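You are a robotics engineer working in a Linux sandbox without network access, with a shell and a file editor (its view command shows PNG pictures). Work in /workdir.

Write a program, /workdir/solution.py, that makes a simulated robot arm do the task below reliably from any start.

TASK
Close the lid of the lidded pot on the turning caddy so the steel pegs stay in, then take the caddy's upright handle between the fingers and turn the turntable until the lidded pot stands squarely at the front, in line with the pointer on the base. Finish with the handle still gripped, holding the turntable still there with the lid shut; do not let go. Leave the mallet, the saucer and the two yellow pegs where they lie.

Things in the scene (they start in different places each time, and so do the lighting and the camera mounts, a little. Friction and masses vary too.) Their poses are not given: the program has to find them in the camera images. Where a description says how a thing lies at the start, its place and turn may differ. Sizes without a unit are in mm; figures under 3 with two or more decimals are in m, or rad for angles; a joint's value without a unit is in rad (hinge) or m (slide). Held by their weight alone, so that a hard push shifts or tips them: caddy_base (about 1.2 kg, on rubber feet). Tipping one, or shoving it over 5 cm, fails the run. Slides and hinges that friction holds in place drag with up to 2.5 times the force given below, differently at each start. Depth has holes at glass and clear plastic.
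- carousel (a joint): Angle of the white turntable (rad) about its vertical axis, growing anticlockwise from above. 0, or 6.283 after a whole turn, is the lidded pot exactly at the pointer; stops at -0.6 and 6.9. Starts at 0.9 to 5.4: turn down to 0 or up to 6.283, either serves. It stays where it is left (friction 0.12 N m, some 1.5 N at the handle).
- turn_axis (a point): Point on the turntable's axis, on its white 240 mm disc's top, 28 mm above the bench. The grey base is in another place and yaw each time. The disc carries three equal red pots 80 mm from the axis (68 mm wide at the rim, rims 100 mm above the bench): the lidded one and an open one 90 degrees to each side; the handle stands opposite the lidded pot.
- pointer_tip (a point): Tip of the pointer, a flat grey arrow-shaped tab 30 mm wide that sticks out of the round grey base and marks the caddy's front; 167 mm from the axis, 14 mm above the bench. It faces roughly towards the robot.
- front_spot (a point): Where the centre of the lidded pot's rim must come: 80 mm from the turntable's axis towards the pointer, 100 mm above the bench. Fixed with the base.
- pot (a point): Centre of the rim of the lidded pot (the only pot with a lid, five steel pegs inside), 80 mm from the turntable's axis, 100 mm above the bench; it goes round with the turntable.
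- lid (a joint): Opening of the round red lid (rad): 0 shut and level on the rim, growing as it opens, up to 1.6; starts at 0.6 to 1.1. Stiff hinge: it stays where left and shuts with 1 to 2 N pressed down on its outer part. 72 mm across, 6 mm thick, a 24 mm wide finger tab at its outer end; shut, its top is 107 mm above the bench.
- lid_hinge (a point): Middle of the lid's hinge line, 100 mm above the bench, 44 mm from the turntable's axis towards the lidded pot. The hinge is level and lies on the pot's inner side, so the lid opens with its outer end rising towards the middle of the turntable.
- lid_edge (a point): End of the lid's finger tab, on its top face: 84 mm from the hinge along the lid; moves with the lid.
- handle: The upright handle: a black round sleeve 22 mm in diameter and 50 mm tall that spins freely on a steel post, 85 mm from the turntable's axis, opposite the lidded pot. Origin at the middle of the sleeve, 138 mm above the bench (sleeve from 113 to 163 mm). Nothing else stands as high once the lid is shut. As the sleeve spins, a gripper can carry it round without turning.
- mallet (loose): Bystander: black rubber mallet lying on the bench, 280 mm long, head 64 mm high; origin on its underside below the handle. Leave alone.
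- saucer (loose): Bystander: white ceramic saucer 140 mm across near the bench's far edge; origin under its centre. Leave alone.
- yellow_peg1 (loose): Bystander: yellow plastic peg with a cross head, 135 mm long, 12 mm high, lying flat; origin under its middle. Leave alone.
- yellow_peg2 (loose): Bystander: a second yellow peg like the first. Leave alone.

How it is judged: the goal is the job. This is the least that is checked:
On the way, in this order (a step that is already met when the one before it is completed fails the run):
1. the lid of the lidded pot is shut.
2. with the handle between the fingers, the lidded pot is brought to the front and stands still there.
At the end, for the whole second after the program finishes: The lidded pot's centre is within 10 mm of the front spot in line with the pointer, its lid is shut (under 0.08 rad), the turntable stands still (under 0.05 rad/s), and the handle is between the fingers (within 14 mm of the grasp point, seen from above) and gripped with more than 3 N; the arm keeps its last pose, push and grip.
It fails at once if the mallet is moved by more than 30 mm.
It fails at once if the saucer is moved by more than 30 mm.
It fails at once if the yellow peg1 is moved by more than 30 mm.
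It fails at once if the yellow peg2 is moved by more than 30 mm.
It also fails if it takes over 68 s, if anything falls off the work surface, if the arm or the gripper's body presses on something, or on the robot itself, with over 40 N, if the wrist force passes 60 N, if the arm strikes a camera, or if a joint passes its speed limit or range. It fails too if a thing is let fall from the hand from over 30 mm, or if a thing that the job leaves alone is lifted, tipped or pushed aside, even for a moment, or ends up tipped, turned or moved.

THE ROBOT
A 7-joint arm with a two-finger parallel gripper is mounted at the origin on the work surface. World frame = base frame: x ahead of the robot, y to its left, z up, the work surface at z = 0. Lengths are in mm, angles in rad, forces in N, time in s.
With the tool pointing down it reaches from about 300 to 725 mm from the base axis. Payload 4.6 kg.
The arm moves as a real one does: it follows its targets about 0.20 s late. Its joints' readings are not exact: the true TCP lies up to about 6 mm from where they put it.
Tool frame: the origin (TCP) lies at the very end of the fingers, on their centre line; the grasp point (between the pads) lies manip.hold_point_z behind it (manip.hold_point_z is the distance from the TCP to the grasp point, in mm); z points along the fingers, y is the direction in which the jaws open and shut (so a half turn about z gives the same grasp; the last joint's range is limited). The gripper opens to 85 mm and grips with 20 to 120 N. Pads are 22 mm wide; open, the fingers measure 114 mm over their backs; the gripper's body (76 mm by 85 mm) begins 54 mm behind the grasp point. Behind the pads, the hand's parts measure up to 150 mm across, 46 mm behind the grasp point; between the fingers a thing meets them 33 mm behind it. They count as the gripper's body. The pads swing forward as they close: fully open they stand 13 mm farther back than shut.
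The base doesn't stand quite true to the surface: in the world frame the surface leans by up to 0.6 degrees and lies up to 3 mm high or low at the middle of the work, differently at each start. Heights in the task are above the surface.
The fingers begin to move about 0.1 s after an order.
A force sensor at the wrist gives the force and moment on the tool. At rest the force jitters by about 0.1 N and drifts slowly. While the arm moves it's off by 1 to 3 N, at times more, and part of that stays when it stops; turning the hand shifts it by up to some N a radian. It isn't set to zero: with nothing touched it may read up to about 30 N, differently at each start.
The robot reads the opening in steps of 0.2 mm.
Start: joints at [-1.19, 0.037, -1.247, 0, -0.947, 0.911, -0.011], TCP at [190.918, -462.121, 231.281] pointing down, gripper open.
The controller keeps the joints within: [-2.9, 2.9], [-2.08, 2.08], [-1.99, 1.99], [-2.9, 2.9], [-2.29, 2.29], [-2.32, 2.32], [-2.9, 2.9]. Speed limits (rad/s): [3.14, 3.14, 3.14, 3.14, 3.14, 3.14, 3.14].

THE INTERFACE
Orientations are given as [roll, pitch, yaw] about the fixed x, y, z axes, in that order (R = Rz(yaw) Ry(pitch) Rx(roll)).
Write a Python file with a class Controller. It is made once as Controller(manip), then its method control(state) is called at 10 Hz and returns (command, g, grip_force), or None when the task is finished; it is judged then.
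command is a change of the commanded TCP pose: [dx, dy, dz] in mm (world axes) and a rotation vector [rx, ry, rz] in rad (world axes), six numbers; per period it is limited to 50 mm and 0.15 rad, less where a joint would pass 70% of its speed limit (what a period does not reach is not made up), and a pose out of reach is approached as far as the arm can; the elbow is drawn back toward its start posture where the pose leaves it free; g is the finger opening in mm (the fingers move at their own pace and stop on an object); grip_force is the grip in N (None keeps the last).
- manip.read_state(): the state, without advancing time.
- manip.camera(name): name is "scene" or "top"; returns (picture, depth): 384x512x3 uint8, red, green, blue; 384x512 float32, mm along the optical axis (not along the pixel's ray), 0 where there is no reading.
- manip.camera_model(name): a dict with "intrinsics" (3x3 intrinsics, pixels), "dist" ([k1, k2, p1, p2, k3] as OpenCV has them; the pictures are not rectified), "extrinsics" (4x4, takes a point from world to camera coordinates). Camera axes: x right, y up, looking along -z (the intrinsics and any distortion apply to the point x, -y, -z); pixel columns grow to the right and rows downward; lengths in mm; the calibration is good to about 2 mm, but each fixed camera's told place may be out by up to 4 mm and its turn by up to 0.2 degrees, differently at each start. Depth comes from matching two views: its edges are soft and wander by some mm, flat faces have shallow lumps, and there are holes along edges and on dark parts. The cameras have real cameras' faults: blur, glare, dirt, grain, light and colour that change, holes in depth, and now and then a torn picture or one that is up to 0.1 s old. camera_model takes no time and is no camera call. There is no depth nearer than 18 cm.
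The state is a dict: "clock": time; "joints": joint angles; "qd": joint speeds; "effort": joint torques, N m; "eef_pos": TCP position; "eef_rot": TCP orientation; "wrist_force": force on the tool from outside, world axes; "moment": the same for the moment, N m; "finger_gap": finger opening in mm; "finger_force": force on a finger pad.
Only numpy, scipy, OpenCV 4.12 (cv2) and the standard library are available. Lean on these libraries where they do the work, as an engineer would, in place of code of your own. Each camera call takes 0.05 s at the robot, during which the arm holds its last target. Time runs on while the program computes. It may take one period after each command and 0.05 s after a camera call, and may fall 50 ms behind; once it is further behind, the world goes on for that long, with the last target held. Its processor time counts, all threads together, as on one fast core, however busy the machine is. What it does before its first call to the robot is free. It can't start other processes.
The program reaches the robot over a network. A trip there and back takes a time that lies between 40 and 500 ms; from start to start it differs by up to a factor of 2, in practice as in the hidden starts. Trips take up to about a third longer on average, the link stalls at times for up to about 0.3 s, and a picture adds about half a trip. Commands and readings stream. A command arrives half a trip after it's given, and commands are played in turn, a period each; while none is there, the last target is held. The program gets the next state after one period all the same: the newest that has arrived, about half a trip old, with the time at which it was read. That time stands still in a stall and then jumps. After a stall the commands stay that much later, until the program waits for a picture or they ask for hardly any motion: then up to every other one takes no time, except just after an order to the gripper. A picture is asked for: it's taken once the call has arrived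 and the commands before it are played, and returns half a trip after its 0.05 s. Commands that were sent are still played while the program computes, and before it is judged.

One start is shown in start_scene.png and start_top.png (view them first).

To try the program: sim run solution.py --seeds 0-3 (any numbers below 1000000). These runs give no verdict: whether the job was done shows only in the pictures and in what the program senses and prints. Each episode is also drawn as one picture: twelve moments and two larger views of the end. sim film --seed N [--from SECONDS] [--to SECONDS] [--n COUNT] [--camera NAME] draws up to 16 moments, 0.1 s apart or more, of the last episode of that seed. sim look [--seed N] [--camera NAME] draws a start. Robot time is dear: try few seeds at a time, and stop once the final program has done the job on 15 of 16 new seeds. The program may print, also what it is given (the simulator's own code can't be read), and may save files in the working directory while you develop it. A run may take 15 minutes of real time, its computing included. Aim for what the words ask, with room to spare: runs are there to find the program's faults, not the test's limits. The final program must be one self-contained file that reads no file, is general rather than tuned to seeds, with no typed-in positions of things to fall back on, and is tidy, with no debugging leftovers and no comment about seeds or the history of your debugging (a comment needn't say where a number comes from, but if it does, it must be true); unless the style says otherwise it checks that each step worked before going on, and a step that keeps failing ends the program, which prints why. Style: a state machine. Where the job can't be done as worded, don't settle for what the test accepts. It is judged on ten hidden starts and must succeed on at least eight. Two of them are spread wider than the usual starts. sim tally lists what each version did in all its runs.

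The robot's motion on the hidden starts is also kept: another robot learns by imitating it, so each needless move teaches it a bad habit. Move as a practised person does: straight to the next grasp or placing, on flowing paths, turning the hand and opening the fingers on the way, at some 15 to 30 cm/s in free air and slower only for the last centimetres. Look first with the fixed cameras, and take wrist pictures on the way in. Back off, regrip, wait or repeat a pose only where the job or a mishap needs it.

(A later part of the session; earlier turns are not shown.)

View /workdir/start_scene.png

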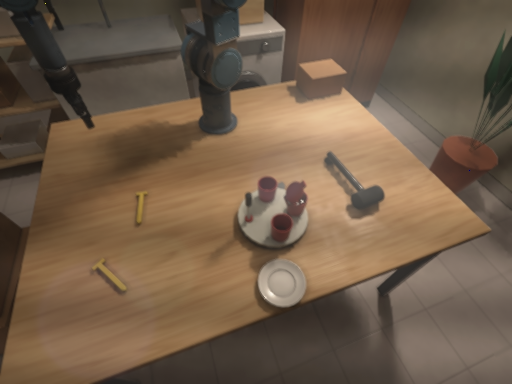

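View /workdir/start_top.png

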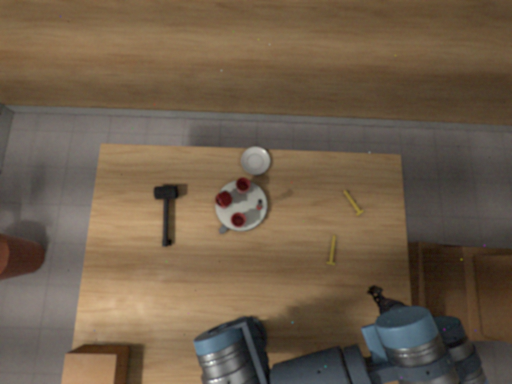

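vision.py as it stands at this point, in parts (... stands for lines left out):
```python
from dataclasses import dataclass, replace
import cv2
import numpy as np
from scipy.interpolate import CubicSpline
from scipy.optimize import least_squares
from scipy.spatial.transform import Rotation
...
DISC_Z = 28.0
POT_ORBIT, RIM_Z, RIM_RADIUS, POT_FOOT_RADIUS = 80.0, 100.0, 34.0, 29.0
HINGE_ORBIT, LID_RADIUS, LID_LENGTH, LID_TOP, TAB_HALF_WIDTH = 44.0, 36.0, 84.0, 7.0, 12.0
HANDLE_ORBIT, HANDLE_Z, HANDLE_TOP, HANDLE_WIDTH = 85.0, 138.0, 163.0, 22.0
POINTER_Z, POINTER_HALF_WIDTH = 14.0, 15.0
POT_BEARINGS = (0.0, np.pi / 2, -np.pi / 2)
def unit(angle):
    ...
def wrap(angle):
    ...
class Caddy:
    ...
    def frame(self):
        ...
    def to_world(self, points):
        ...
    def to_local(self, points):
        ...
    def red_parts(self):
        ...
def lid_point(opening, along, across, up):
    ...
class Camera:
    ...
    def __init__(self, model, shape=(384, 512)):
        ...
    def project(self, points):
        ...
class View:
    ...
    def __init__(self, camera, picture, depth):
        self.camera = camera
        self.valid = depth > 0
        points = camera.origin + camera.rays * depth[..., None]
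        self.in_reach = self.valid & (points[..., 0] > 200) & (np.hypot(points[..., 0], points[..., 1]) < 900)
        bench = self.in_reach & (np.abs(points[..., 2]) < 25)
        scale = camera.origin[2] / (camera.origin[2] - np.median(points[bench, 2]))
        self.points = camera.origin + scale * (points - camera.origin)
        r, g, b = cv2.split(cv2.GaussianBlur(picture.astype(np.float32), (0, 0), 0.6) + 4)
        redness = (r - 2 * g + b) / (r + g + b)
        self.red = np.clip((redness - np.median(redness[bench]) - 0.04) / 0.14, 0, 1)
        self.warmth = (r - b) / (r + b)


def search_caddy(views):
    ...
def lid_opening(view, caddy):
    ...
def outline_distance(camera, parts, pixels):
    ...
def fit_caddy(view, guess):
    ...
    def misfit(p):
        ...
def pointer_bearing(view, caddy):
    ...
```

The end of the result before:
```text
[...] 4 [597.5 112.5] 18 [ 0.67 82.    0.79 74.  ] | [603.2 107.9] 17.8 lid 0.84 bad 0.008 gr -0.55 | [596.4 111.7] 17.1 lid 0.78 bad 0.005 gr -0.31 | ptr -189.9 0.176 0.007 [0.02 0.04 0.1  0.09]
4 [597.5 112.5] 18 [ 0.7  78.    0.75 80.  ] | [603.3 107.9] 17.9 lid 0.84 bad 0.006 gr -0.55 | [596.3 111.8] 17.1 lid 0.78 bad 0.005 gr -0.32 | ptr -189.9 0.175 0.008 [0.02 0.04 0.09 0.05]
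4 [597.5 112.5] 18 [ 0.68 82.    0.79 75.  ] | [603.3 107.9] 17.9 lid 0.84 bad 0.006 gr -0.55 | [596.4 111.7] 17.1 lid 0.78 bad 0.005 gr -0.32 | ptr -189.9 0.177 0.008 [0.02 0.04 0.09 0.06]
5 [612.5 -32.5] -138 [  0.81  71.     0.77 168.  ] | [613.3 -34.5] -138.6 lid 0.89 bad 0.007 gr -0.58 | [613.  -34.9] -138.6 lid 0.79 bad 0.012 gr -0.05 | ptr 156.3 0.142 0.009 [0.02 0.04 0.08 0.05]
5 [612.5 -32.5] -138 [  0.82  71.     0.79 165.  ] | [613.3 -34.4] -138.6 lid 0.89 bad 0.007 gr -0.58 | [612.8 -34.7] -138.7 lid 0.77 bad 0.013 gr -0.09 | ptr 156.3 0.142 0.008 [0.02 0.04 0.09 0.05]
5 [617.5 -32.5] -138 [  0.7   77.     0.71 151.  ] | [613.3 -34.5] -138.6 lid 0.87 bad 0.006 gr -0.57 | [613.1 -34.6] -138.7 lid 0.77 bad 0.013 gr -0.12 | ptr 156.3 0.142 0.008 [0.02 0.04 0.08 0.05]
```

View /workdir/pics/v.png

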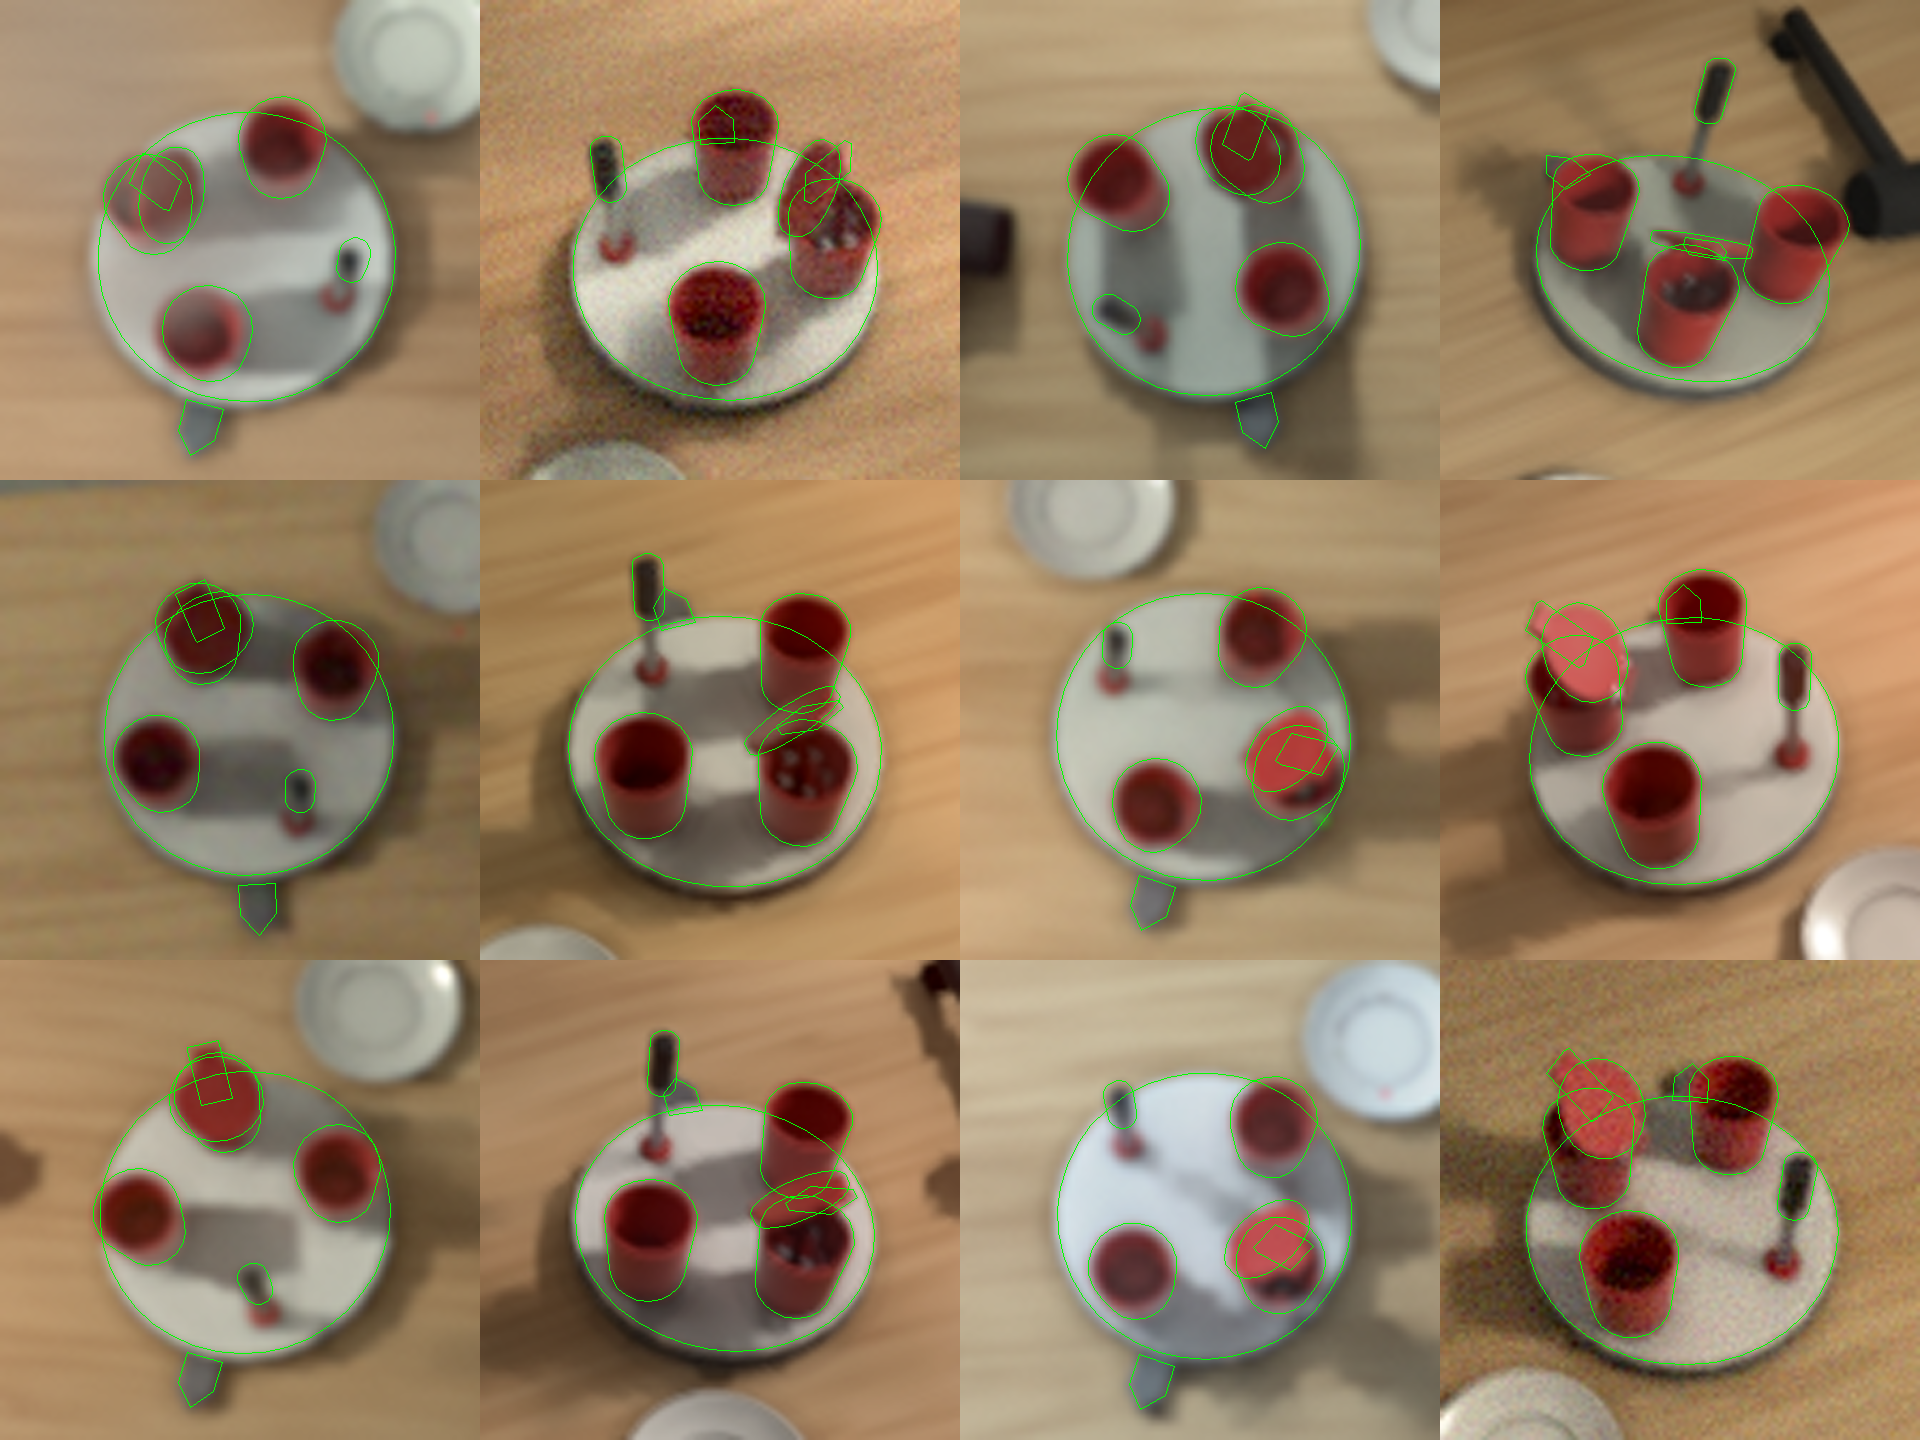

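```bash
cd /workdir; python3 - <<'E'
s=open('vision.py').read()
s=s.replace("""        self.red = np.clip((redness - np.median(redness[bench]) - 0.04) / 0.14, 0, 1)
""","""        redness -= np.median(redness[bench])
        # Glare pales the red, so the scale follows the strongest red nearby.
        full = np.clip(0.5 * cv2.dilate(cv2.blur(redness, (3, 3)), np.ones((9, 9))), 0.07, 0.18)
        self.red = np.clip(1.25 * redness / full - 0.25, 0, 1)
""")
open('vision.py','w').write(s)
E
OMP_NUM_THREADS=1 python3 v3.py 0 1 2 3 4 5 | awk 'NR%3==1'
cat > motion0.py <<'E'

from scipy.interpolate import BSpline
import pickle,time
DT=0.1
def timed(points, caps, v0=0., v1=0., accel=600.):
    seg=np.diff(points,axis=0); ds=np.linalg.norm(seg,axis=1)
    bend=np.linalg.norm(np.diff(seg/ds[:,None],axis=0),axis=1)/ds[1:]
    v=np.minimum(caps,np.r_[v0,np.sqrt(accel/(bend+1e-9)),v1])
    s=np.r_[0,np.cumsum(ds)]
    v=np.sqrt(np.min(v**2+2*accel*np.abs(s[:,None]-s),axis=1))
    t=np.r_[0,np.cumsum(2*ds/(v[1:]+v[:-1]))]
    ts=np.linspace(0,t[-1],int(np.ceil(t[-1]/DT))+1)[1:]
    return np.column_stack([np.interp(ts,t,c) for c in points.T])
def curve(ctrl):
    n=len(ctrl); k=min(2,n-1)
    return BSpline(np.r_[[0]*k,np.linspace(0,1,n-k+1),[1]*k],np.array(ctrl),k)(np.linspace(0,1,200))
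class Controller:
    def __init__(s,m):
        s.m=m; s.cams={n:Camera(m.camera_model(n)) for n in('top','scene')}; s.gen=s.run(); s.g=85; s.log=[]; s.tag=''
        s.d={n+'_model':m.camera_model(n) for n in s.cams}; s.d.update(top=[],scene=[],at=[])
    def control(s,st):
        s.st=st; r=next(s.gen,None)
        s.log.append((s.tag,st,s.pos.copy()))
        if r is None:
            s.d['log']=s.log; f='data/r_%d.pkl'%time.time_ns(); pickle.dump(s.d,open(f,'wb')); print('FILE',f)
        return r
    def view(s,n):
        a=s.m.camera(n); s.d[n].append(a); s.d['at'].append((n,s.tag,s.m.read_state())); return View(s.cams[n],*a)
    def step(s,p=None,rot=np.zeros(3)):
        d=np.zeros(3) if p is None else p-s.pos
        s.pos=s.pos+d
        return np.r_[d,rot],s.g,30
    def run(s):
        s.pos=s.st['eef_pos'].copy(); R0=Rotation.from_euler('xyz',s.st['eef_rot'])
        V={n:s.view(n) for n in s.cams}
        g=search_caddy(V.values()); g.lid=lid_opening(V['top'],g)[0]
        F={n:fit_caddy(V[n],g)[0] for n in V}; pb=pointer_bearing(V['top'],F['top'])[0]
        c=Caddy((F['top'].axis+F['scene'].axis)/2,(F['top'].bearing+F['scene'].bearing)/2,F['scene'].lid); print(F,pb); s.d['c']=(c.axis,c.bearing,c.lid,pb)
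        yaw=-0.5+wrap(2*(c.bearing+0.5))/2
        rv=(Rotation.from_euler('xyz',[np.pi,0,yaw])*R0.inv()).as_rotvec()
        arc=lid_point(np.linspace(c.lid+0.25,0.25,5),60,0,7)-[11,0,0]
        over=np.array([arc[0,0]-10,0,215])
        P=curve([s.pos,*c.to_world([over])+[[0,0,0]]+60*(s.pos-c.to_world(over))/np.linalg.norm(s.pos-c.to_world(over)),c.to_world(over),*c.to_world(arc)])
        T=timed(P,np.interp(P[:,2],[120,170,215],[40,90,300]),0,12); s.g=0; s.tag='reach'
        w=np.sin(np.pi*np.clip((np.arange(len(T))+.5)/(0.65*len(T)),0,1)); w/=w.sum()
        for p,k in zip(T,w): yield s.step(p,rv*k)
        s.tag='press'; f0=s.st['wrist_force'][2]
        while s.pos[2]>95 and s.st['wrist_force'][2]-f0<6: yield s.step(s.pos-[0,0,1.0])
        s.tag='stop'
        s.back=s.st['eef_pos'][2]
        yield s.step(np.r_[s.pos[:2],s.back])
        for i in range(5): yield s.step()
        s.view('scene'); s.view('top')
        s.tag='over'; s.g=60
        l=c.to_local(s.pos)
        P=curve([s.pos,*c.to_world([l+[0,0,25],[-20,0,190],[-85,0,190],[-85,0,122]])])
        for p in timed(P,200): yield s.step(p)
        for i in range(5): yield s.step()
        s.view('scene'); s.view('top')
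        s.tag='grip'; s.g=0
        for i in range(14): yield s.step()
        s.view('scene'); s.view('top')
        s.tag='probe'
        r=np.r_[unit(c.bearing+np.pi),0]
        for k in (1,-2,1):
            yield s.step(s.pos+k*r)
            for i in range(8): yield s.step()
        s.tag='turn'
        ctr=s.pos[:2]-85*r[:2]; a=c.bearing+np.pi; tot=wrap(pb-c.bearing); n=int(abs(tot)/0.04); f0=[x[1]['wrist_force'] for x in s.log if x[0]=='over'][-1]
        for i in range(n):
            a+=tot/n; u=s.st['eef_pos'][:2]-ctr; u/=np.linalg.norm(u)
            ctr=ctr+u*np.clip(0.03*((s.st['wrist_force']-f0)[:2]@u),-.5,.5)
            yield s.step(np.r_[ctr+85*unit(a),s.pos[2]])
        s.tag='end'
        for i in range(7): yield s.step()
        s.view('scene'); s.view('top')
E
cat > go.sh <<'E'
#!/bin/bash
sim run $1 --seeds $2 > out.txt; grep -v FILE out.txt
awk '/^seed/{s=$2; sub(":","",s)} /FILE/{system("mv "$2" data/sr"s".pkl")}' out.txt
E
cat > lg.py <<'E'
import pickle,sys,numpy as np
np.set_printoptions(suppress=True,linewidth=200,precision=1,floatmode='fixed')
d=pickle.load(open(f'data/sr{sys.argv[1]}.pkl','rb')); L=d['log']; f0=L[0][1]['wrist_force']; ax=d['c'][0]
for tag,st,p in L:
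    if len(sys.argv)>2 and tag not in sys.argv[2:]: continue
    f=st['wrist_force']-f0; u=st['eef_pos'][:2]-ax; r=np.linalg.norm(u); u/=r
    print(tag,'%.2f'%st['clock'],p,st['eef_pos'],'r %.1f'%r,'F',f,'rt',np.array([f[:2]@u,u[0]*f[1]-u[1]*f[0]]),'g %.1f %.0f'%(st['finger_gap'],st['finger_force']))
E
chmod +x go.sh; cat vision.py motion0.py > proto.py; ./go.sh proto.py 2-3; python3 lg.py 2; ls pics
```

```text
0 [597.5 -27.5] 66 [  1.04  67.     1.1  103.  ] | [606.5 -28.6] 65.1 lid 1.07 bad 0.001 gr -0.39 | [595.2 -27.4] 65.2 lid 1.06 bad 0.011 gr -0.33 | ptr 164.5 0.172 0.014 [0.05 0.08 0.14 0.14]
1 [582.5 227.5] -36 [ 0.92 78.    0.74 19.  ] | [578.5 233.5] -35.2 lid 0.78 bad 0.001 gr -0.50 | [581.8 226.1] -35.1 lid 0.74 bad 0.011 gr -0.04 | ptr -166.3 0.190 0.007 [0.04 0.07 0.14 0.11]
2 [637.5 -12.5] 24 [ 0.89 90.    1.   56.  ] | [643.6 -13.7] 23.3 lid 1.10 bad 0.008 gr -0.55 | [637.1 -12. ] 23.1 lid 0.98 bad 0.004 gr -0.24 | ptr 177.3 0.177 0.015 [0.04 0.08 0.15 0.08]
3 [ 587.5 -112.5] -120 [  0.8   64.     0.88 173.  ] | [ 586.8 -112.4] -120.5 lid 0.93 bad 0.002 gr -0.47 | [ 588.4 -108.8] -120.6 lid 0.83 bad 0.016 gr -0.19 | ptr 163.4 0.152 0.012 [0.04 0.07 0.1  0.08]
4 [597.5 112.5] 18 [ 0.67 82.    0.79 74.  ] | [602.9 107.7] 17.9 lid 0.84 bad 0.005 gr -0.47 | [597.2 111. ] 17.2 lid 0.80 bad 0.006 gr -0.11 | ptr -189.9 0.176 0.007 [0.03 0.05 0.1  0.06]
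5 [612.5 -32.5] -138 [  0.81  71.     0.77 168.  ] | [611.2 -34.6] -138.7 lid 0.90 bad 0.003 gr -0.09 | [613.1 -34.8] -138.6 lid 0.80 bad 0.018 gr 0.01 | ptr 155.8 0.140 0.008 [0.03 0.05 0.08 0.08]
seed 2: ran (24.67 s, 0.38 s of it while the program computed)
  peaks (forces smoothed over 0.04 s; joint_speed as a share of its limit): {'wrist_N': 28.22, 'joint_speed': 0.22}
  printed:
    {'top': Caddy(axis=array([643.26776388, -13.67651264]), bearing=np.float64(0.40926542259341686), lid=np.float64(1.0145398674599797)), 'scene': Caddy(axis=array([637.128386  , -11.99608246]), bearing=np.float64(0.4032016271055628), lid=np.float64(0.9774299779948301))} 3.098518245716373
seed 3: ran (21.51 s, 0.3 s of it while the program computed)
  peaks (forces smoothed over 0.04 s; joint_speed as a share of its limit): {'wrist_N': 33.78, 'joint_speed': 0.29}
  printed:
    {'top': Caddy(axis=array([ 586.73748075, -112.46534873]), bearing=np.float64(-2.103527113613845), lid=np.float64(0.9289372832669021)), 'scene': Caddy(axis=array([ 588.39365251, -108.86149151]), bearing=np.float64(-2.105831661904399), lid=np.float64(0.8269077245070277))} 2.8474907957876106
seed 2 drawn, picture: /workdir/pics/film_8_2.png
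seed 3 drawn, picture: /workdir/pics/film_8_3.png
2 run
reach 0.00 [ 198.4 -454.7  230.8] [ 190.9 -461.9  231.0] r 635.3 F [0.0 0.0 0.0] rt [0.0 0.0] g 85.4 0
reach 0.86 [ 205.9 -447.5  230.5] [ 190.9 -461.9  231.1] r 635.3 F [ 0.2 -0.1 -0.3] rt [-0.1  0.2] g 85.4 0
reach 0.96 [ 213.3 -440.4  230.3] [ 191.1 -461.8  231.2] r 635.1 F [-0.4 -0.4  0.4] rt [0.6 0.0] g 85.4 0
reach 1.06 [ 226.2 -428.0  229.9] [ 194.1 -459.3  231.4] r 631.1 F [-0.6 -0.8  0.2] rt [1.0 0.1] g 74.3 0
reach 1.15 [ 244.5 -410.4  229.3] [ 199.3 -454.2  231.2] r 623.9 F [-0.4 -0.7  0.9] rt [0.8 0.2] g 61.5 0
reach 1.25 [ 265.8 -390.0  228.6] [ 206.3 -447.6  230.9] r 614.2 F [-0.5 -0.6 -0.5] rt [0.8 0.1] g 46.5 0
reach 1.35 [ 287.3 -369.3  227.8] [ 215.8 -438.7  230.6] r 601.2 F [-1.4 -0.8 -1.1] rt [ 1.5 -0.4] g 30.8 0
reach 1.46 [ 308.9 -348.7  227.1] [ 230.6 -424.7  230.1] r 580.8 F [ 0.2  0.1 -1.6] rt [-0.2  0.1] g 13.5 0
reach 1.55 [ 330.4 -328.0  226.4] [ 246.9 -409.5  229.6] r 558.6 F [ 0.1  0.3 -0.8] rt [-0.3 -0.1] g 0.7 0
reach 1.64 [ 351.9 -307.3  225.7] [ 264.9 -392.4  229.0] r 533.8 F [ 0.7 -0.2 -0.6] rt [-0.4  0.6] g 0.0 0
reach 1.76 [ 373.5 -286.6  225.0] [ 288.4 -370.1  228.2] r 501.4 F [ 0.8 -1.5 -0.3] rt [0.5 1.7] g 0.0 0
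reach 1.85 [ 395.0 -266.0  224.3] [ 307.3 -351.9  227.6] r 475.2 F [ 0.4  0.3 -0.7] rt [-0.5  0.1] g 0.0 0
reach 1.95 [ 416.6 -245.3  223.5] [ 327.7 -332.3  226.9] r 446.9 F [-1.6 -0.0 -0.2] rt [ 1.1 -1.2] g 0.0 0
reach 2.05 [ 438.1 -224.6  222.8] [ 347.9 -311.6  225.9] r 418.0 F [ 0.2 -0.4  0.1] rt [0.1 0.4] g 0.0 0
reach 2.16 [ 459.7 -203.9  222.1] [ 371.1 -289.9  224.9] r 386.2 F [0.1 0.5 0.1] rt [-0.4 -0.3] g 0.0 0
reach 2.26 [ 481.2 -183.2  221.4] [ 392.5 -269.4  224.3] r 356.6 F [-0.1  0.2  0.1] rt [-0.0 -0.2] g 0.0 0
reach 2.36 [ 502.7 -162.6  220.7] [ 413.9 -248.8  223.6] r 327.0 F [-0.3  1.0 -0.1] rt [-0.5 -0.9] g 0.0 0
reach 2.46 [ 524.3 -141.9  220.0] [ 435.3 -228.2  222.9] r 297.2 F [-0.8 -0.4 -0.5] rt [ 0.9 -0.3] g 0.0 0
reach 2.55 [ 545.8 -121.2  219.3] [ 455.0 -209.3  222.3] r 270.0 F [-1.0 -0.1  0.7] rt [ 0.8 -0.6] g 0.0 0
reach 2.66 [ 567.4 -100.5  218.5] [ 478.3 -187.0  221.6] r 237.8 F [-1.1  0.8 -1.3] rt [ 0.2 -1.4] g 0.0 0
reach 2.76 [588.9 -79.9 217.8] [ 499.8 -166.4  221.0] r 208.0 F [ 0.1  1.8 -1.8] rt [-1.4 -1.2] g 0.0 0
reach 2.84 [610.5 -59.2 217.1] [ 517.8 -149.1  220.4] r 183.2 F [-0.3  0.5 -1.2] rt [-0.2 -0.6] g 0.0 0
reach 2.95 [631.3 -39.2 216.4] [ 541.1 -126.8  219.8] r 151.0 F [-0.4 -0.2  0.5] rt [ 0.4 -0.2] g 0.0 0
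reach 3.05 [648.4 -22.8 215.8] [ 562.7 -106.1  219.1] r 121.3 F [ 0.0 -0.9  0.4] rt [0.7 0.6] g 0.0 0
reach 3.14 [661.1 -10.7 214.0] [582.4 -87.1 218.5] r 94.1 F [-0.4 -0.5  0.4] rt [0.7 0.0] g 0.0 0
reach 3.25 [669.9  -2.8 207.7] [605.7 -64.9 217.9] r 62.5 F [-0.8  0.3  0.1] rt [ 0.2 -0.9] g 0.0 0
reach 3.36 [675.9   2.1 197.0] [627.2 -44.1 217.0] r 33.8 F [-0.1  0.2  0.7] rt [-0.2 -0.1] g 0.0 0
reach 3.46 [679.3   4.0 181.7] [643.9 -27.7 215.8] r 15.3 F [-0.0  1.2  0.5] rt [-1.1  0.3] g 0.0 0
reach 3.55 [681.8   5.1 170.4] [656.0 -15.8 213.1] r 16.1 F [0.7 1.2 0.4] rt [0.5 1.3] g 0.0 0
reach 3.66 [684.6   6.3 162.4] [666.6  -5.9 206.3] r 27.3 F [-0.2  0.4  0.2] rt [-0.1  0.5] g 0.0 0
reach 3.75 [688.7   8.0 156.6] [672.2  -0.7 196.9] r 34.2 F [-1.0  1.0  0.3] rt [-0.6  1.3] g 0.0 0
reach 3.86 [694.6  10.6 153.9] [677.7   2.5 184.6] r 40.5 F [-0.1  0.2  1.0] rt [0.0 0.2] g 0.0 0
reach 3.96 [700.4  13.1 150.4] [681.0   4.2 173.8] r 44.2 F [ 0.1  0.7 -0.2] rt [0.4 0.6] g 0.0 0
reach 4.06 [705.4  15.2 146.4] [684.4   5.8 165.2] r 48.0 F [ 0.5  0.4 -0.8] rt [0.6 0.2] g 0.0 0
reach 4.14 [709.8  17.1 142.0] [688.0   7.3 159.5] r 51.9 F [-0.9  0.5 -0.3] rt [-0.6  0.8] g 0.0 0
reach 4.24 [713.4  18.6 137.6] [693.4   9.6 155.3] r 57.8 F [-0.3  0.3 -0.2] rt [-0.1  0.4] g 0.0 0
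reach 4.35 [716.3  19.9 133.0] [699.4  12.2 151.3] r 64.2 F [-0.8  0.4  1.5] rt [-0.6  0.7] g 0.0 1
reach 4.46 [718.7  20.9 128.7] [704.9  14.5 147.1] r 70.2 F [-0.5  1.0  2.4] rt [-0.1  1.1] g 0.0 1
reach 4.55 [720.8  21.8 124.7] [708.8  16.3 143.2] r 74.5 F [0.1 0.7 1.9] rt [0.4 0.6] g 0.0 1
reach 4.65 [722.3  22.5 121.6] [712.5  17.9 138.7] r 78.6 F [0.4 0.2 2.4] rt [0.5 0.0] g 0.0 1
press 4.75 [722.3  22.5 120.6] [715.5  19.2 134.3] r 81.8 F [0.5 0.7 2.0] rt [0.8 0.4] g 0.0 1
press 4.85 [722.3  22.5 119.6] [718.1  20.3 130.0] r 84.7 F [0.7 1.2 1.5] rt [1.1 0.8] g 0.0 1
press 4.94 [722.3  22.5 118.6] [720.0  21.2 126.4] r 86.8 F [0.6 0.7 1.7] rt [0.9 0.4] g 0.0 1
press 5.05 [722.3  22.5 117.6] [721.3  21.8 123.2] r 88.2 F [0.4 0.7 1.6] rt [0.6 0.5] g 0.0 1
press 5.15 [722.3  22.5 116.6] [721.6  22.1 121.7] r 88.6 F [0.3 0.4 1.5] rt [0.4 0.2] g -0.0 1
press 5.24 [722.3  22.5 115.6] [722.0  22.2 121.0] r 89.0 F [-1.2  0.8  0.8] rt [-0.8  1.3] g 0.0 1
press 5.34 [722.3  22.5 114.6] [722.4  22.2 119.9] r 89.4 F [-0.6  1.6  1.4] rt [0.1 1.7] g -0.0 1
press 5.46 [722.3  22.5 113.6] [722.6  22.3 118.5] r 89.6 F [0.6 1.3 1.6] rt [1.0 1.0] g 0.0 1
press 5.54 [722.3  22.5 112.6] [722.6  22.3 117.5] r 89.6 F [0.3 1.0 1.8] rt [0.6 0.8] g 0.0 1
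press 5.66 [722.3  22.5 111.6] [722.5  22.3 116.2] r 89.5 F [0.8 0.9 1.6] rt [1.1 0.5] g 0.0 1
press 5.74 [722.3  22.5 110.6] [722.5  22.3 115.3] r 89.5 F [1.0 0.9 1.9] rt [1.3 0.4] g 0.0 1
press 5.85 [722.3  22.5 109.6] [722.4  22.3 114.1] r 89.4 F [0.7 0.6 1.8] rt [0.9 0.3] g 0.0 1
press 5.96 [722.3  22.5 108.6] [722.4  22.3 113.0] r 89.4 F [0.7 1.2 1.6] rt [1.1 0.8] g 0.0 1
press 6.06 [722.3  22.5 107.6] [722.4  22.3 112.0] r 89.4 F [0.8 0.8 2.0] rt [1.0 0.5] g 0.0 1
press 6.15 [722.3  22.5 106.6] [722.5  22.3 111.1] r 89.4 F [0.9 1.5 1.6] rt [1.4 1.0] g 0.0 1
press 6.25 [722.3  22.5 105.6] [722.5  22.3 110.1] r 89.5 F [1.1 0.8 1.5] rt [1.3 0.3] g 0.0 1
press 6.36 [722.3  22.5 104.6] [722.5  22.3 109.0] r 89.5 F [0.9 1.2 1.4] rt [1.3 0.7] g 0.0 1
press 6.45 [722.3  22.5 103.6] [722.5  22.3 108.1] r 89.5 F [1.1 1.1 1.8] rt [1.4 0.6] g 0.0 1
press 6.55 [722.3  22.5 102.6] [722.6  22.3 107.1] r 89.6 F [1.4 1.1 1.4] rt [1.7 0.5] g 0.0 1
press 6.65 [722.3  22.5 101.6] [722.6  22.4 106.1] r 89.6 F [1.0 0.9 1.2] rt [1.2 0.5] g 0.0 1
press 6.76 [722.3  22.5 100.6] [722.6  22.4 105.1] r 89.6 F [1.5 1.2 1.4] rt [1.9 0.6] g 0.0 1
press 6.85 [722.3  22.5  99.6] [722.5  22.4 104.1] r 89.6 F [1.5 0.8 1.8] rt [1.7 0.2] g 0.0 1
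press 6.96 [722.3  22.5  98.6] [722.5  22.4 103.0] r 89.5 F [1.6 1.4 1.7] rt [2.0 0.6] g 0.0 1
stop 7.05 [722.3  22.5 102.4] [722.6  22.3 102.4] r 89.6 F [-0.3  1.5 10.5] rt [0.3 1.5] g 0.0 5
stop 7.16 [722.3  22.5 102.4] [722.8  22.3 102.0] r 89.8 F [-3.7  0.7 21.6] rt [-3.1  2.1] g 0.0 11
stop 7.26 [722.3  22.5 102.4] [722.9  22.4 101.8] r 89.9 F [-6.3 -0.5 29.0] rt [-5.9  2.0] g 0.0 14
stop 7.36 [722.3  22.5 102.4] [722.9  22.4 101.8] r 89.9 F [-5.4 -0.3 25.3] rt [-5.1  1.8] g 0.0 13
stop 7.46 [722.3  22.5 102.4] [722.8  22.3 102.1] r 89.7 F [-3.0 -0.3 16.0] rt [-2.9  0.9] g 0.0 8
stop 7.55 [722.3  22.5 102.4] [722.7  22.3 102.3] r 89.7 F [-1.3 -0.5 11.3] rt [-1.4  0.1] g 0.0 6
over 7.66 [722.2  22.4 105.2] [722.6  22.3 102.4] r 89.6 F [-0.4 -0.3  8.9] rt [-0.5 -0.1] g 0.0 4
over 8.20 [720.1  21.5 113.1] [722.6  22.4 102.4] r 89.6 F [ 0.4 -0.3  8.2] rt [ 0.2 -0.4] g 0.0 4
over 8.30 [713.3  18.6 124.7] [722.6  22.3 102.4] r 89.6 F [-0.1 -0.3  7.3] rt [-0.2 -0.2] g 0.0 4
over 8.40 [701.0  13.3 137.6] [722.3  22.3 103.0] r 89.3 F [ 1.0 -0.1  1.1] rt [ 0.9 -0.4] g 10.8 1
over 8.51 [686.7   7.2 148.9] [720.2  22.2 106.1] r 87.3 F [-0.0  0.4 -1.0] rt [0.1 0.4] g 27.1 0
over 8.60 [671.6   0.7 159.0] [717.9  20.8 114.7] r 84.7 F [ 1.2  0.7 -0.9] rt [1.4 0.1] g 40.8 0
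over 8.71 [656.1  -6.0 168.1] [709.6  17.2 127.0] r 75.6 F [ 0.8  0.5 -1.0] rt [0.9 0.2] g 56.9 0
over 8.81 [640.2 -12.9 176.4] [698.6  12.2 138.7] r 63.6 F [0.2 0.0 0.3] rt [ 0.2 -0.1] g 60.0 0
over 8.90 [623.7 -19.9 183.4] [686.5   6.9 148.9] r 50.4 F [0.2 1.0 0.3] rt [0.6 0.9] g 60.0 0
over 9.01 [606.7 -27.3 188.4] [670.8   0.0 160.0] r 33.2 F [-1.2  0.9  0.3] rt [-0.7  1.3] g 60.0 0
over 9.10 [592.0 -33.6 190.0] [656.8  -6.0 168.5] r 17.9 F [-0.3  0.1  0.0] rt [-0.3  0.2] g 60.0 0
over 9.21 [581.5 -38.1 187.4] [639.5 -13.5 177.3] r 0.9 F [ 0.9  0.6 -1.2] rt [-1.1  0.2] g 60.0 0
over 9.31 [573.2 -41.7 179.6] [623.2 -20.6 183.9] r 18.7 F [0.4 0.5 0.4] rt [-0.5 -0.3] g 60.0 0
over 9.41 [566.8 -44.4 165.1] [607.4 -27.4 188.1] r 35.9 F [-0.2  1.2  0.8] rt [-0.3 -1.2] g 60.0 0
over 9.51 [563.4 -45.9 146.9] [593.9 -33.1 188.9] r 50.5 F [-0.8 -0.5 -0.0] rt [0.9 0.2] g 60.0 0
over 9.60 [562.3 -46.3 133.1] [583.9 -37.4 185.9] r 61.4 F [ 0.1 -0.6  0.1] rt [0.1 0.6] g 60.0 0
over 9.62 [562.1 -46.4 124.9] [582.4 -38.0 184.9] r 63.1 F [-0.5  0.1  0.1] rt [ 0.5 -0.3] g 60.0 0
over 9.80 [562.1 -46.4 122.0] [569.2 -43.6 165.2] r 77.4 F [ 0.0 -0.3 -0.5] rt [0.1 0.3] g 60.0 0
over 9.91 [562.1 -46.4 122.0] [565.2 -45.1 153.2] r 81.6 F [-0.3 -0.2  0.3] rt [0.4 0.0] g 60.0 0
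over 10.01 [562.1 -46.4 122.0] [563.3 -45.9 142.2] r 83.7 F [-0.9  1.0  0.7] rt [ 0.4 -1.3] g 60.0 0
over 10.11 [562.1 -46.4 122.0] [562.3 -46.3 132.8] r 84.7 F [-0.1  0.1 -0.5] rt [ 0.0 -0.2] g 60.0 0
over 10.20 [562.1 -46.4 122.0] [562.3 -46.5 127.4] r 84.9 F [-0.5  0.1 -0.1] rt [ 0.4 -0.3] g 60.0 0
over 10.31 [562.1 -46.4 122.0] [562.2 -46.6 124.3] r 85.0 F [ 0.0  0.4 -0.2] rt [-0.2 -0.4] g 60.0 0
grip 10.40 [562.1 -46.4 122.0] [562.2 -46.6 123.3] r 85.0 F [-0.4  0.6 -0.1] rt [ 0.1 -0.7] g 60.0 0
grip 11.02 [562.1 -46.4 122.0] [562.3 -46.7 122.3] r 84.9 F [-0.3  0.5  0.1] rt [ 0.1 -0.5] g 60.0 0
grip 11.11 [562.1 -46.4 122.0] [562.3 -46.7 122.3] r 84.9 F [-0.2  0.6  0.2] rt [-0.1 -0.6] g 60.0 0
grip 11.22 [562.1 -46.4 122.0] [562.4 -46.7 122.3] r 84.9 F [-0.2  0.7 -0.1] rt [-0.1 -0.8] g 48.1 0
grip 11.31 [562.1 -46.4 122.0] [562.4 -46.7 122.3] r 84.9 F [-0.1  0.4  0.3] rt [-0.1 -0.4] g 34.2 0
grip 11.42 [562.1 -46.4 122.0] [562.4 -46.7 122.2] r 84.9 F [ 0.2 -0.7  7.3] rt [0.0 0.7] g 21.2 31
grip 11.52 [562.1 -46.4 122.0] [562.3 -46.7 122.2] r 84.9 F [ 0.8 -0.8  7.6] rt [-0.4  1.0] g 21.2 31
grip 11.62 [562.1 -46.4 122.0] [562.3 -46.7 122.2] r 84.9 F [ 0.7 -0.7  7.7] rt [-0.4  0.9] g 21.2 31
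grip 11.72 [562.1 -46.4 122.0] [562.3 -46.7 122.1] r 84.9 F [ 0.5 -0.8  8.2] rt [-0.2  0.9] g 21.2 31
grip 11.82 [562.1 -46.4 122.0] [562.3 -46.7 122.1] r 84.9 F [ 0.6 -1.0  9.0] rt [-0.2  1.1] g 21.2 31
grip 11.92 [562.1 -46.4 122.0] [562.3 -46.7 122.1] r 84.9 F [ 0.4 -0.7  9.7] rt [-0.1  0.8] g 21.2 31
grip 12.02 [562.1 -46.4 122.0] [562.3 -46.7 122.2] r 84.9 F [ 0.7 -0.8  8.7] rt [-0.3  1.1] g 21.2 31
grip 12.11 [562.1 -46.4 122.0] [562.3 -46.7 122.2] r 84.9 F [ 0.8 -0.7  8.4] rt [-0.5  1.0] g 21.2 31
grip 12.22 [562.1 -46.4 122.0] [562.3 -46.7 122.2] r 84.9 F [ 1.0 -0.8  8.3] rt [-0.6  1.2] g 21.2 31
probe 12.32 [561.2 -46.8 122.0] [562.3 -46.7 122.2] r 84.9 F [ 0.8 -0.8  7.8] rt [-0.4  1.1] g 21.2 31
probe 12.88 [561.2 -46.8 122.0] [562.3 -46.7 122.2] r 84.9 F [ 1.3 -0.8  6.8] rt [-0.8  1.3] g 21.2 31
probe 12.97 [561.2 -46.8 122.0] [562.3 -46.7 122.2] r 84.9 F [ 1.0 -0.7  7.2] rt [-0.6  1.1] g 21.2 31
probe 13.08 [561.2 -46.8 122.0] [562.4 -46.7 122.2] r 84.9 F [2.1 1.7 4.1] rt [-2.6 -0.7] g 21.2 31
probe 13.18 [561.2 -46.8 122.0] [562.3 -46.7 122.2] r 85.0 F [4.2 2.0 2.8] rt [-4.7 -0.2] g 21.2 31
probe 13.28 [561.2 -46.8 122.0] [562.3 -46.7 122.2] r 85.0 F [6.1 2.4 1.6] rt [-6.6  0.2] g 21.2 31
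probe 13.38 [561.2 -46.8 122.0] [562.3 -46.7 122.2] r 85.0 F [6.1 2.4 1.5] rt [-6.6  0.2] g 21.2 31
probe 13.48 [561.2 -46.8 122.0] [562.3 -46.7 122.2] r 85.0 F [6.3 2.4 1.6] rt [-6.7  0.3] g 21.2 31
probe 13.57 [561.2 -46.8 122.0] [562.3 -46.8 122.2] r 85.0 F [6.4 2.5 1.7] rt [-6.9  0.2] g 21.2 31
probe 13.68 [563.0 -46.0 122.0] [562.3 -46.7 122.2] r 85.0 F [6.4 2.5 2.2] rt [-6.9  0.3] g 21.2 31
probe 13.78 [563.0 -46.0 122.0] [562.3 -46.7 122.2] r 85.0 F [6.6 2.5 2.3] rt [-7.1  0.3] g 21.2 31
probe 13.88 [563.0 -46.0 122.0] [562.2 -46.7 122.2] r 85.0 F [6.4 2.5 2.6] rt [-6.9  0.2] g 21.2 31
probe 13.98 [563.0 -46.0 122.0] [562.3 -46.8 122.2] r 84.9 F [0.5 2.5 8.3] rt [-1.4 -2.1] g 21.2 31
probe 14.07 [563.0 -46.0 122.0] [562.4 -46.8 122.1] r 84.9 F [-0.8  1.9  9.7] rt [-0.1 -2.1] g 21.2 31
probe 14.18 [563.0 -46.0 122.0] [562.4 -46.8 122.1] r 84.9 F [-2.1  1.5 10.4] rt [ 1.3 -2.2] g 21.2 32
probe 14.28 [563.0 -46.0 122.0] [562.4 -46.8 122.1] r 84.9 F [-2.6  1.1 10.6] rt [ 2.0 -2.1] g 21.2 32
probe 14.38 [563.0 -46.0 122.0] [562.4 -46.8 122.1] r 84.8 F [-3.1  0.9 10.8] rt [ 2.5 -2.0] g 21.2 32
probe 14.47 [563.0 -46.0 122.0] [562.4 -46.8 122.1] r 84.9 F [-3.2  0.8 10.8] rt [ 2.6 -2.1] g 21.2 32
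probe 14.58 [562.1 -46.4 122.0] [562.4 -46.8 122.1] r 84.9 F [-3.6  0.8 10.8] rt [ 3.0 -2.2] g 21.2 32
probe 14.68 [562.1 -46.4 122.0] [562.5 -46.8 122.1] r 84.8 F [-3.8  0.8 10.7] rt [ 3.2 -2.2] g 21.2 32
probe 14.78 [562.1 -46.4 122.0] [562.4 -46.8 122.1] r 84.8 F [-3.9  0.5 11.2] rt [ 3.4 -2.0] g 21.2 32
probe 14.88 [562.1 -46.4 122.0] [562.4 -46.8 122.2] r 84.9 F [-2.6  0.8  7.5] rt [ 2.1 -1.8] g 21.2 31
probe 14.97 [562.1 -46.4 122.0] [562.4 -46.8 122.2] r 84.9 F [0.1 0.5 5.4] rt [-0.3 -0.4] g 21.2 31
probe 15.08 [562.1 -46.4 122.0] [562.4 -46.8 122.2] r 84.9 F [0.7 0.7 5.1] rt [-1.0 -0.4] g 21.2 31
probe 15.18 [562.1 -46.4 122.0] [562.4 -46.8 122.2] r 84.9 F [1.4 0.8 4.8] rt [-1.6 -0.2] g 21.2 31
probe 15.28 [562.1 -46.4 122.0] [562.4 -46.8 122.2] r 84.9 F [1.7 0.7 4.3] rt [-1.9  0.0] g 21.2 31
probe 15.38 [562.1 -46.4 122.0] [562.3 -46.8 122.2] r 84.9 F [2.2 0.9 3.9] rt [-2.4  0.1] g 21.2 31
turn 15.47 [563.6 -49.5 122.0] [562.3 -46.8 122.2] r 84.9 F [2.7 0.7 3.7] rt [-2.7  0.4] g 21.2 31
turn 15.57 [565.2 -52.5 122.0] [562.3 -46.8 122.2] r 84.9 F [2.9 0.4 3.3] rt [-2.8  0.8] g 21.2 31
turn 15.68 [566.9 -55.5 122.0] [562.3 -46.7 122.2] r 84.9 F [3.3 0.4 3.4] rt [-3.2  0.9] g 21.2 31
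turn 15.77 [568.8 -58.4 122.0] [562.4 -46.8 122.2] r 84.9 F [0.3 4.6 8.5] rt [-2.1 -4.1] g 21.2 31
turn 15.88 [570.7 -61.2 122.0] [563.1 -48.6 122.2] r 84.9 F [1.6 3.9 7.4] rt [-3.1 -2.9] g 21.2 31
turn 15.97 [572.8 -63.9 122.0] [564.5 -51.1 122.1] r 84.9 F [1.4 3.2 7.4] rt [-2.7 -2.2] g 21.2 31
turn 16.08 [575.0 -66.6 122.0] [566.2 -54.2 122.1] r 84.8 F [0.5 3.5 7.7] rt [-2.1 -2.8] g 21.2 31
turn 16.18 [577.2 -69.1 122.0] [567.9 -57.0 122.1] r 84.7 F [0.3 3.1 7.4] rt [-1.8 -2.5] g 21.2 31
turn 16.28 [579.6 -71.6 122.0] [569.8 -59.8 122.0] r 84.7 F [0.4 3.0 7.3] rt [-2.0 -2.3] g 21.2 31
turn 16.38 [582.1 -74.0 122.0] [571.6 -62.3 122.0] r 84.6 F [0.1 2.7 7.2] rt [-1.6 -2.1] g 21.2 31
turn 16.48 [584.6 -76.3 122.0] [573.7 -65.0 122.0] r 84.5 F [-0.2  2.5  6.8] rt [-1.4 -2.1] g 21.2 31
turn 16.57 [587.2 -78.5 122.0] [575.9 -67.6 122.0] r 84.5 F [-0.4  2.4  7.1] rt [-1.3 -2.1] g 21.2 31
turn 16.68 [589.9 -80.6 122.0] [578.4 -70.3 122.0] r 84.4 F [-1.2  2.6  6.4] rt [-0.9 -2.7] g 21.2 31
turn 16.78 [592.7 -82.5 122.0] [580.8 -72.7 121.9] r 84.3 F [-1.2  2.2  6.5] rt [-0.7 -2.4] g 21.2 31
turn 16.79 [595.6 -84.4 122.0] [581.0 -72.9 121.9] r 84.3 F [-0.9  2.3  6.6] rt [-1.0 -2.2] g 21.2 31
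turn 16.98 [598.5 -86.1 122.0] [585.7 -77.0 121.9] r 84.2 F [-0.6  2.3  6.4] rt [-1.4 -1.9] g 21.2 31
turn 17.07 [601.6 -87.7 122.0] [587.5 -78.5 121.9] r 84.2 F [-0.5  3.2  6.0] rt [-2.2 -2.4] g 21.2 31
turn 17.18 [604.6 -89.2 122.0] [589.5 -79.9 121.8] r 84.1 F [-1.4  2.8  5.7] rt [-1.4 -2.8] g 21.2 31
turn 17.27 [607.8 -90.6 122.0] [591.6 -81.4 121.8] r 84.0 F [-0.8  2.9  5.9] rt [-1.9 -2.4] g 21.2 31
turn 17.38 [611.0 -91.8 122.0] [594.5 -83.3 121.8] r 84.0 F [-1.3  3.2  5.7] rt [-1.9 -2.8] g 21.2 31
turn 17.48 [614.2 -92.9 122.0] [597.3 -85.0 121.8] r 83.9 F [-1.1  2.4  5.2] rt [-1.5 -2.2] g 21.2 31
turn 17.58 [617.5 -93.9 122.0] [600.3 -86.6 121.8] r 83.9 F [-1.1  2.1  5.8] rt [-1.4 -2.0] g 21.2 31
turn 17.68 [620.8 -94.8 122.0] [603.3 -88.1 121.8] r 83.8 F [-1.8  1.9  5.1] rt [-0.9 -2.4] g 21.2 31
turn 17.78 [624.1 -95.5 122.0] [606.4 -89.5 121.7] r 83.8 F [-2.1  1.8  5.1] rt [-0.8 -2.6] g 21.2 31
turn 17.88 [627.5 -96.1 122.0] [609.6 -90.7 121.7] r 83.7 F [-1.8  1.5  5.0] rt [-0.7 -2.3] g 21.2 31
turn 17.98 [630.9 -96.6 122.0] [612.5 -91.8 121.7] r 83.6 F [-2.3  1.2  5.4] rt [-0.4 -2.6] g 21.2 31
turn 18.08 [634.3 -96.9 122.0] [616.2 -92.9 121.7] r 83.6 F [-1.7  2.2  3.6] rt [-1.7 -2.2] g 21.2 31
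turn 18.18 [637.7 -97.0 122.0] [619.6 -93.8 121.7] r 83.6 F [-0.6  3.6  1.5] rt [-3.3 -1.5] g 21.2 31
turn 18.27 [641.2 -96.9 122.0] [623.2 -94.7 121.7] r 83.6 F [-0.5  6.6 -0.1] rt [-6.3 -1.9] g 21.2 31
turn 18.38 [644.6 -96.7 122.0] [626.6 -95.3 121.7] r 83.6 F [-0.9  6.9 -0.0] rt [-6.6 -2.0] g 21.2 31
turn 18.48 [648.1 -96.2 122.0] [629.9 -95.8 121.7] r 83.6 F [-0.9  8.1 -0.1] rt [-7.9 -1.9] g 21.2 31
turn 18.57 [651.5 -95.7 122.0] [633.2 -96.4 121.7] r 83.8 F [-1.4  8.3 -0.6] rt [-8.2 -2.0] g 21.2 31
turn 18.68 [654.9 -95.0 122.0] [636.8 -96.9 121.6] r 84.1 F [-1.4  7.7  0.1] rt [-7.6 -1.7] g 21.2 31
turn 18.78 [658.2 -94.1 122.0] [640.2 -96.9 121.6] r 84.1 F [-1.6  7.5  0.3] rt [-7.5 -1.6] g 21.2 31
turn 18.88 [661.6 -93.2 122.0] [643.3 -96.8 121.6] r 84.0 F [-2.3  5.6 -0.2] rt [-5.7 -2.1] g 21.2 31
turn 18.97 [664.9 -92.2 122.0] [646.5 -96.6 121.6] r 84.0 F [-2.3  4.7 -0.3] rt [-4.8 -1.9] g 21.2 31
turn 18.97 [668.1 -91.1 122.0] [646.5 -96.6 121.6] r 84.0 F [-2.3  4.7 -0.3] rt [-4.8 -1.9] g 21.2 31
turn 19.18 [671.3 -89.9 122.0] [654.2 -95.5 121.7] r 83.9 F [-2.2  1.0 -4.5] rt [-1.4 -2.0] g 21.2 30
turn 19.28 [674.5 -88.6 122.0] [657.7 -94.8 121.7] r 83.8 F [-2.0 -0.4 -5.8] rt [-0.1 -2.1] g 21.2 30
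turn 19.38 [677.6 -87.2 122.0] [661.2 -93.8 121.8] r 83.6 F [-1.0  0.5 -7.8] rt [-0.7 -0.8] g 21.2 30
turn 19.48 [680.7 -85.7 122.0] [664.7 -92.7 122.0] r 83.5 F [-1.0 -0.7 -6.8] rt [ 0.4 -1.2] g 21.2 30
turn 19.57 [683.7 -84.1 122.0] [667.8 -91.7 122.2] r 83.6 F [-0.6 -1.3 -6.8] rt [ 1.0 -1.0] g 21.2 30
turn 19.67 [686.6 -82.4 122.0] [670.8 -90.6 122.3] r 83.6 F [-0.3 -1.8 -6.1] rt [ 1.6 -0.9] g 21.2 30
turn 19.78 [689.5 -80.6 122.0] [674.5 -89.1 122.3] r 83.6 F [-0.5 -2.0 -5.9] rt [ 1.6 -1.3] g 21.2 30
turn 19.88 [692.3 -78.6 122.0] [677.3 -87.8 122.3] r 83.6 F [-0.6 -1.6 -6.0] rt [ 1.2 -1.3] g 21.2 30
turn 19.98 [695.0 -76.6 122.0] [680.4 -86.3 122.3] r 83.7 F [-0.3 -2.4 -5.8] rt [ 1.9 -1.4] g 21.2 30
turn 20.07 [697.6 -74.4 122.0] [683.4 -84.7 122.3] r 83.8 F [-0.2 -2.4 -5.6] rt [ 1.9 -1.4] g 21.2 30
turn 20.18 [700.2 -72.2 122.0] [686.6 -82.8 122.3] r 84.0 F [-0.2 -1.9 -5.7] rt [ 1.4 -1.2] g 21.2 30
turn 20.28 [702.6 -69.8 122.0] [689.4 -81.0 122.3] r 84.1 F [-0.1 -2.4 -6.1] rt [ 1.9 -1.4] g 21.2 30
turn 20.38 [705.0 -67.4 122.0] [692.2 -79.1 122.3] r 84.2 F [ 0.0 -2.6 -5.7] rt [ 2.0 -1.6] g 21.2 30
turn 20.48 [707.3 -64.8 122.0] [695.0 -77.0 122.3] r 84.3 F [ 0.3 -2.1 -5.4] rt [ 1.8 -1.2] g 21.2 30
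turn 20.57 [709.4 -62.2 122.0] [697.4 -75.0 122.3] r 84.5 F [ 0.1 -2.6 -6.0] rt [ 2.0 -1.6] g 21.2 30
turn 20.67 [711.5 -59.5 122.0] [699.7 -73.0 122.3] r 84.6 F [ 0.7 -2.6 -5.3] rt [ 2.3 -1.3] g 21.2 30
turn 20.77 [713.4 -56.7 122.0] [702.4 -70.4 122.3] r 84.8 F [ 0.5 -2.5 -5.3] rt [ 2.0 -1.5] g 21.2 30
turn 20.88 [715.2 -53.8 122.0] [705.0 -67.8 122.3] r 84.9 F [ 0.4 -3.2 -5.0] rt [ 2.3 -2.2] g 21.2 30
turn 20.98 [717.0 -50.9 122.0] [707.0 -65.4 122.3] r 85.1 F [ 1.0 -3.1 -4.9] rt [ 2.7 -1.8] g 21.2 30
turn 21.08 [718.6 -47.9 122.0] [709.4 -62.5 122.3] r 85.2 F [ 1.1 -2.7 -4.9] rt [ 2.4 -1.6] g 21.2 30
turn 21.18 [720.0 -44.8 122.0] [711.4 -59.8 122.3] r 85.3 F [ 0.4 -3.0 -4.8] rt [ 2.0 -2.3] g 21.2 30
turn 21.28 [721.4 -41.7 122.0] [713.4 -57.0 122.3] r 85.5 F [ 0.8 -2.7 -5.0] rt [ 2.1 -1.9] g 21.2 30
turn 21.38 [722.6 -38.5 122.0] [715.2 -54.1 122.3] r 85.6 F [ 1.1 -3.0 -5.1] rt [ 2.4 -2.1] g 21.2 30
turn 21.48 [723.7 -35.3 122.0] [716.8 -51.4 122.3] r 85.8 F [ 1.1 -3.3 -4.8] rt [ 2.5 -2.4] g 21.2 30
turn 21.57 [724.6 -32.0 122.0] [718.4 -48.4 122.3] r 85.9 F [ 0.7 -3.6 -5.0] rt [ 2.2 -3.0] g 21.2 30
turn 21.68 [725.5 -28.7 122.0] [719.9 -45.4 122.3] r 86.1 F [ 1.1 -3.6 -4.5] rt [ 2.4 -2.9] g 21.2 30
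turn 21.77 [726.2 -25.4 122.0] [721.1 -42.5 122.3] r 86.2 F [ 1.4 -3.7 -4.4] rt [ 2.6 -3.0] g 21.2 30
turn 21.88 [726.8 -22.0 122.0] [722.5 -39.1 122.3] r 86.3 F [ 2.1 -4.2 -4.0] rt [ 3.3 -3.4] g 21.2 30
turn 21.98 [727.2 -18.7 122.0] [723.6 -35.8 122.3] r 86.5 F [ 1.8 -4.0 -4.3] rt [ 2.8 -3.4] g 21.2 30
turn 22.07 [727.5 -15.3 122.0] [724.6 -32.6 122.3] r 86.6 F [ 2.2 -3.7 -4.2] rt [ 3.0 -3.1] g 21.2 30
end 22.17 [727.5 -15.3 122.0] [725.3 -29.6 122.3] r 86.7 F [ 1.6 -3.7 -3.9] rt [ 2.3 -3.4] g 21.2 30
end 22.28 [727.5 -15.3 122.0] [726.2 -25.7 122.3] r 86.9 F [ 1.7 -3.7 -3.9] rt [ 2.3 -3.4] g 21.2 30
end 22.37 [727.5 -15.3 122.0] [726.6 -22.9 122.3] r 87.0 F [ 2.4 -3.9 -4.1] rt [ 2.9 -3.6] g 21.2 30
end 22.48 [727.5 -15.3 122.0] [727.1 -19.3 122.3] r 87.2 F [ 2.0 -3.3 -4.1] rt [ 2.2 -3.2] g 21.2 30
end 22.58 [727.5 -15.3 122.0] [727.4 -16.8 122.2] r 87.3 F [ 2.3 -3.6 -4.2] rt [ 2.5 -3.5] g 21.2 30
end 22.67 [727.5 -15.3 122.0] [727.5 -16.1 122.2] r 87.3 F [ 2.0 -3.3 -4.2] rt [ 2.1 -3.3] g 21.2 30
end 22.78 [727.5 -15.3 122.0] [727.5 -15.7 122.3] r 87.4 F [ 1.4 -3.4 -4.2] rt [ 1.5 -3.4] g 21.2 30
end 22.88 [727.5 -15.3 122.0] [727.6 -15.6 122.4] r 87.4 F [ 1.6 -3.1 -4.8] rt [ 1.7 -3.0] g 21.2 30
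film_8_2.png
film_8_3.png
v.png
v0.png
```

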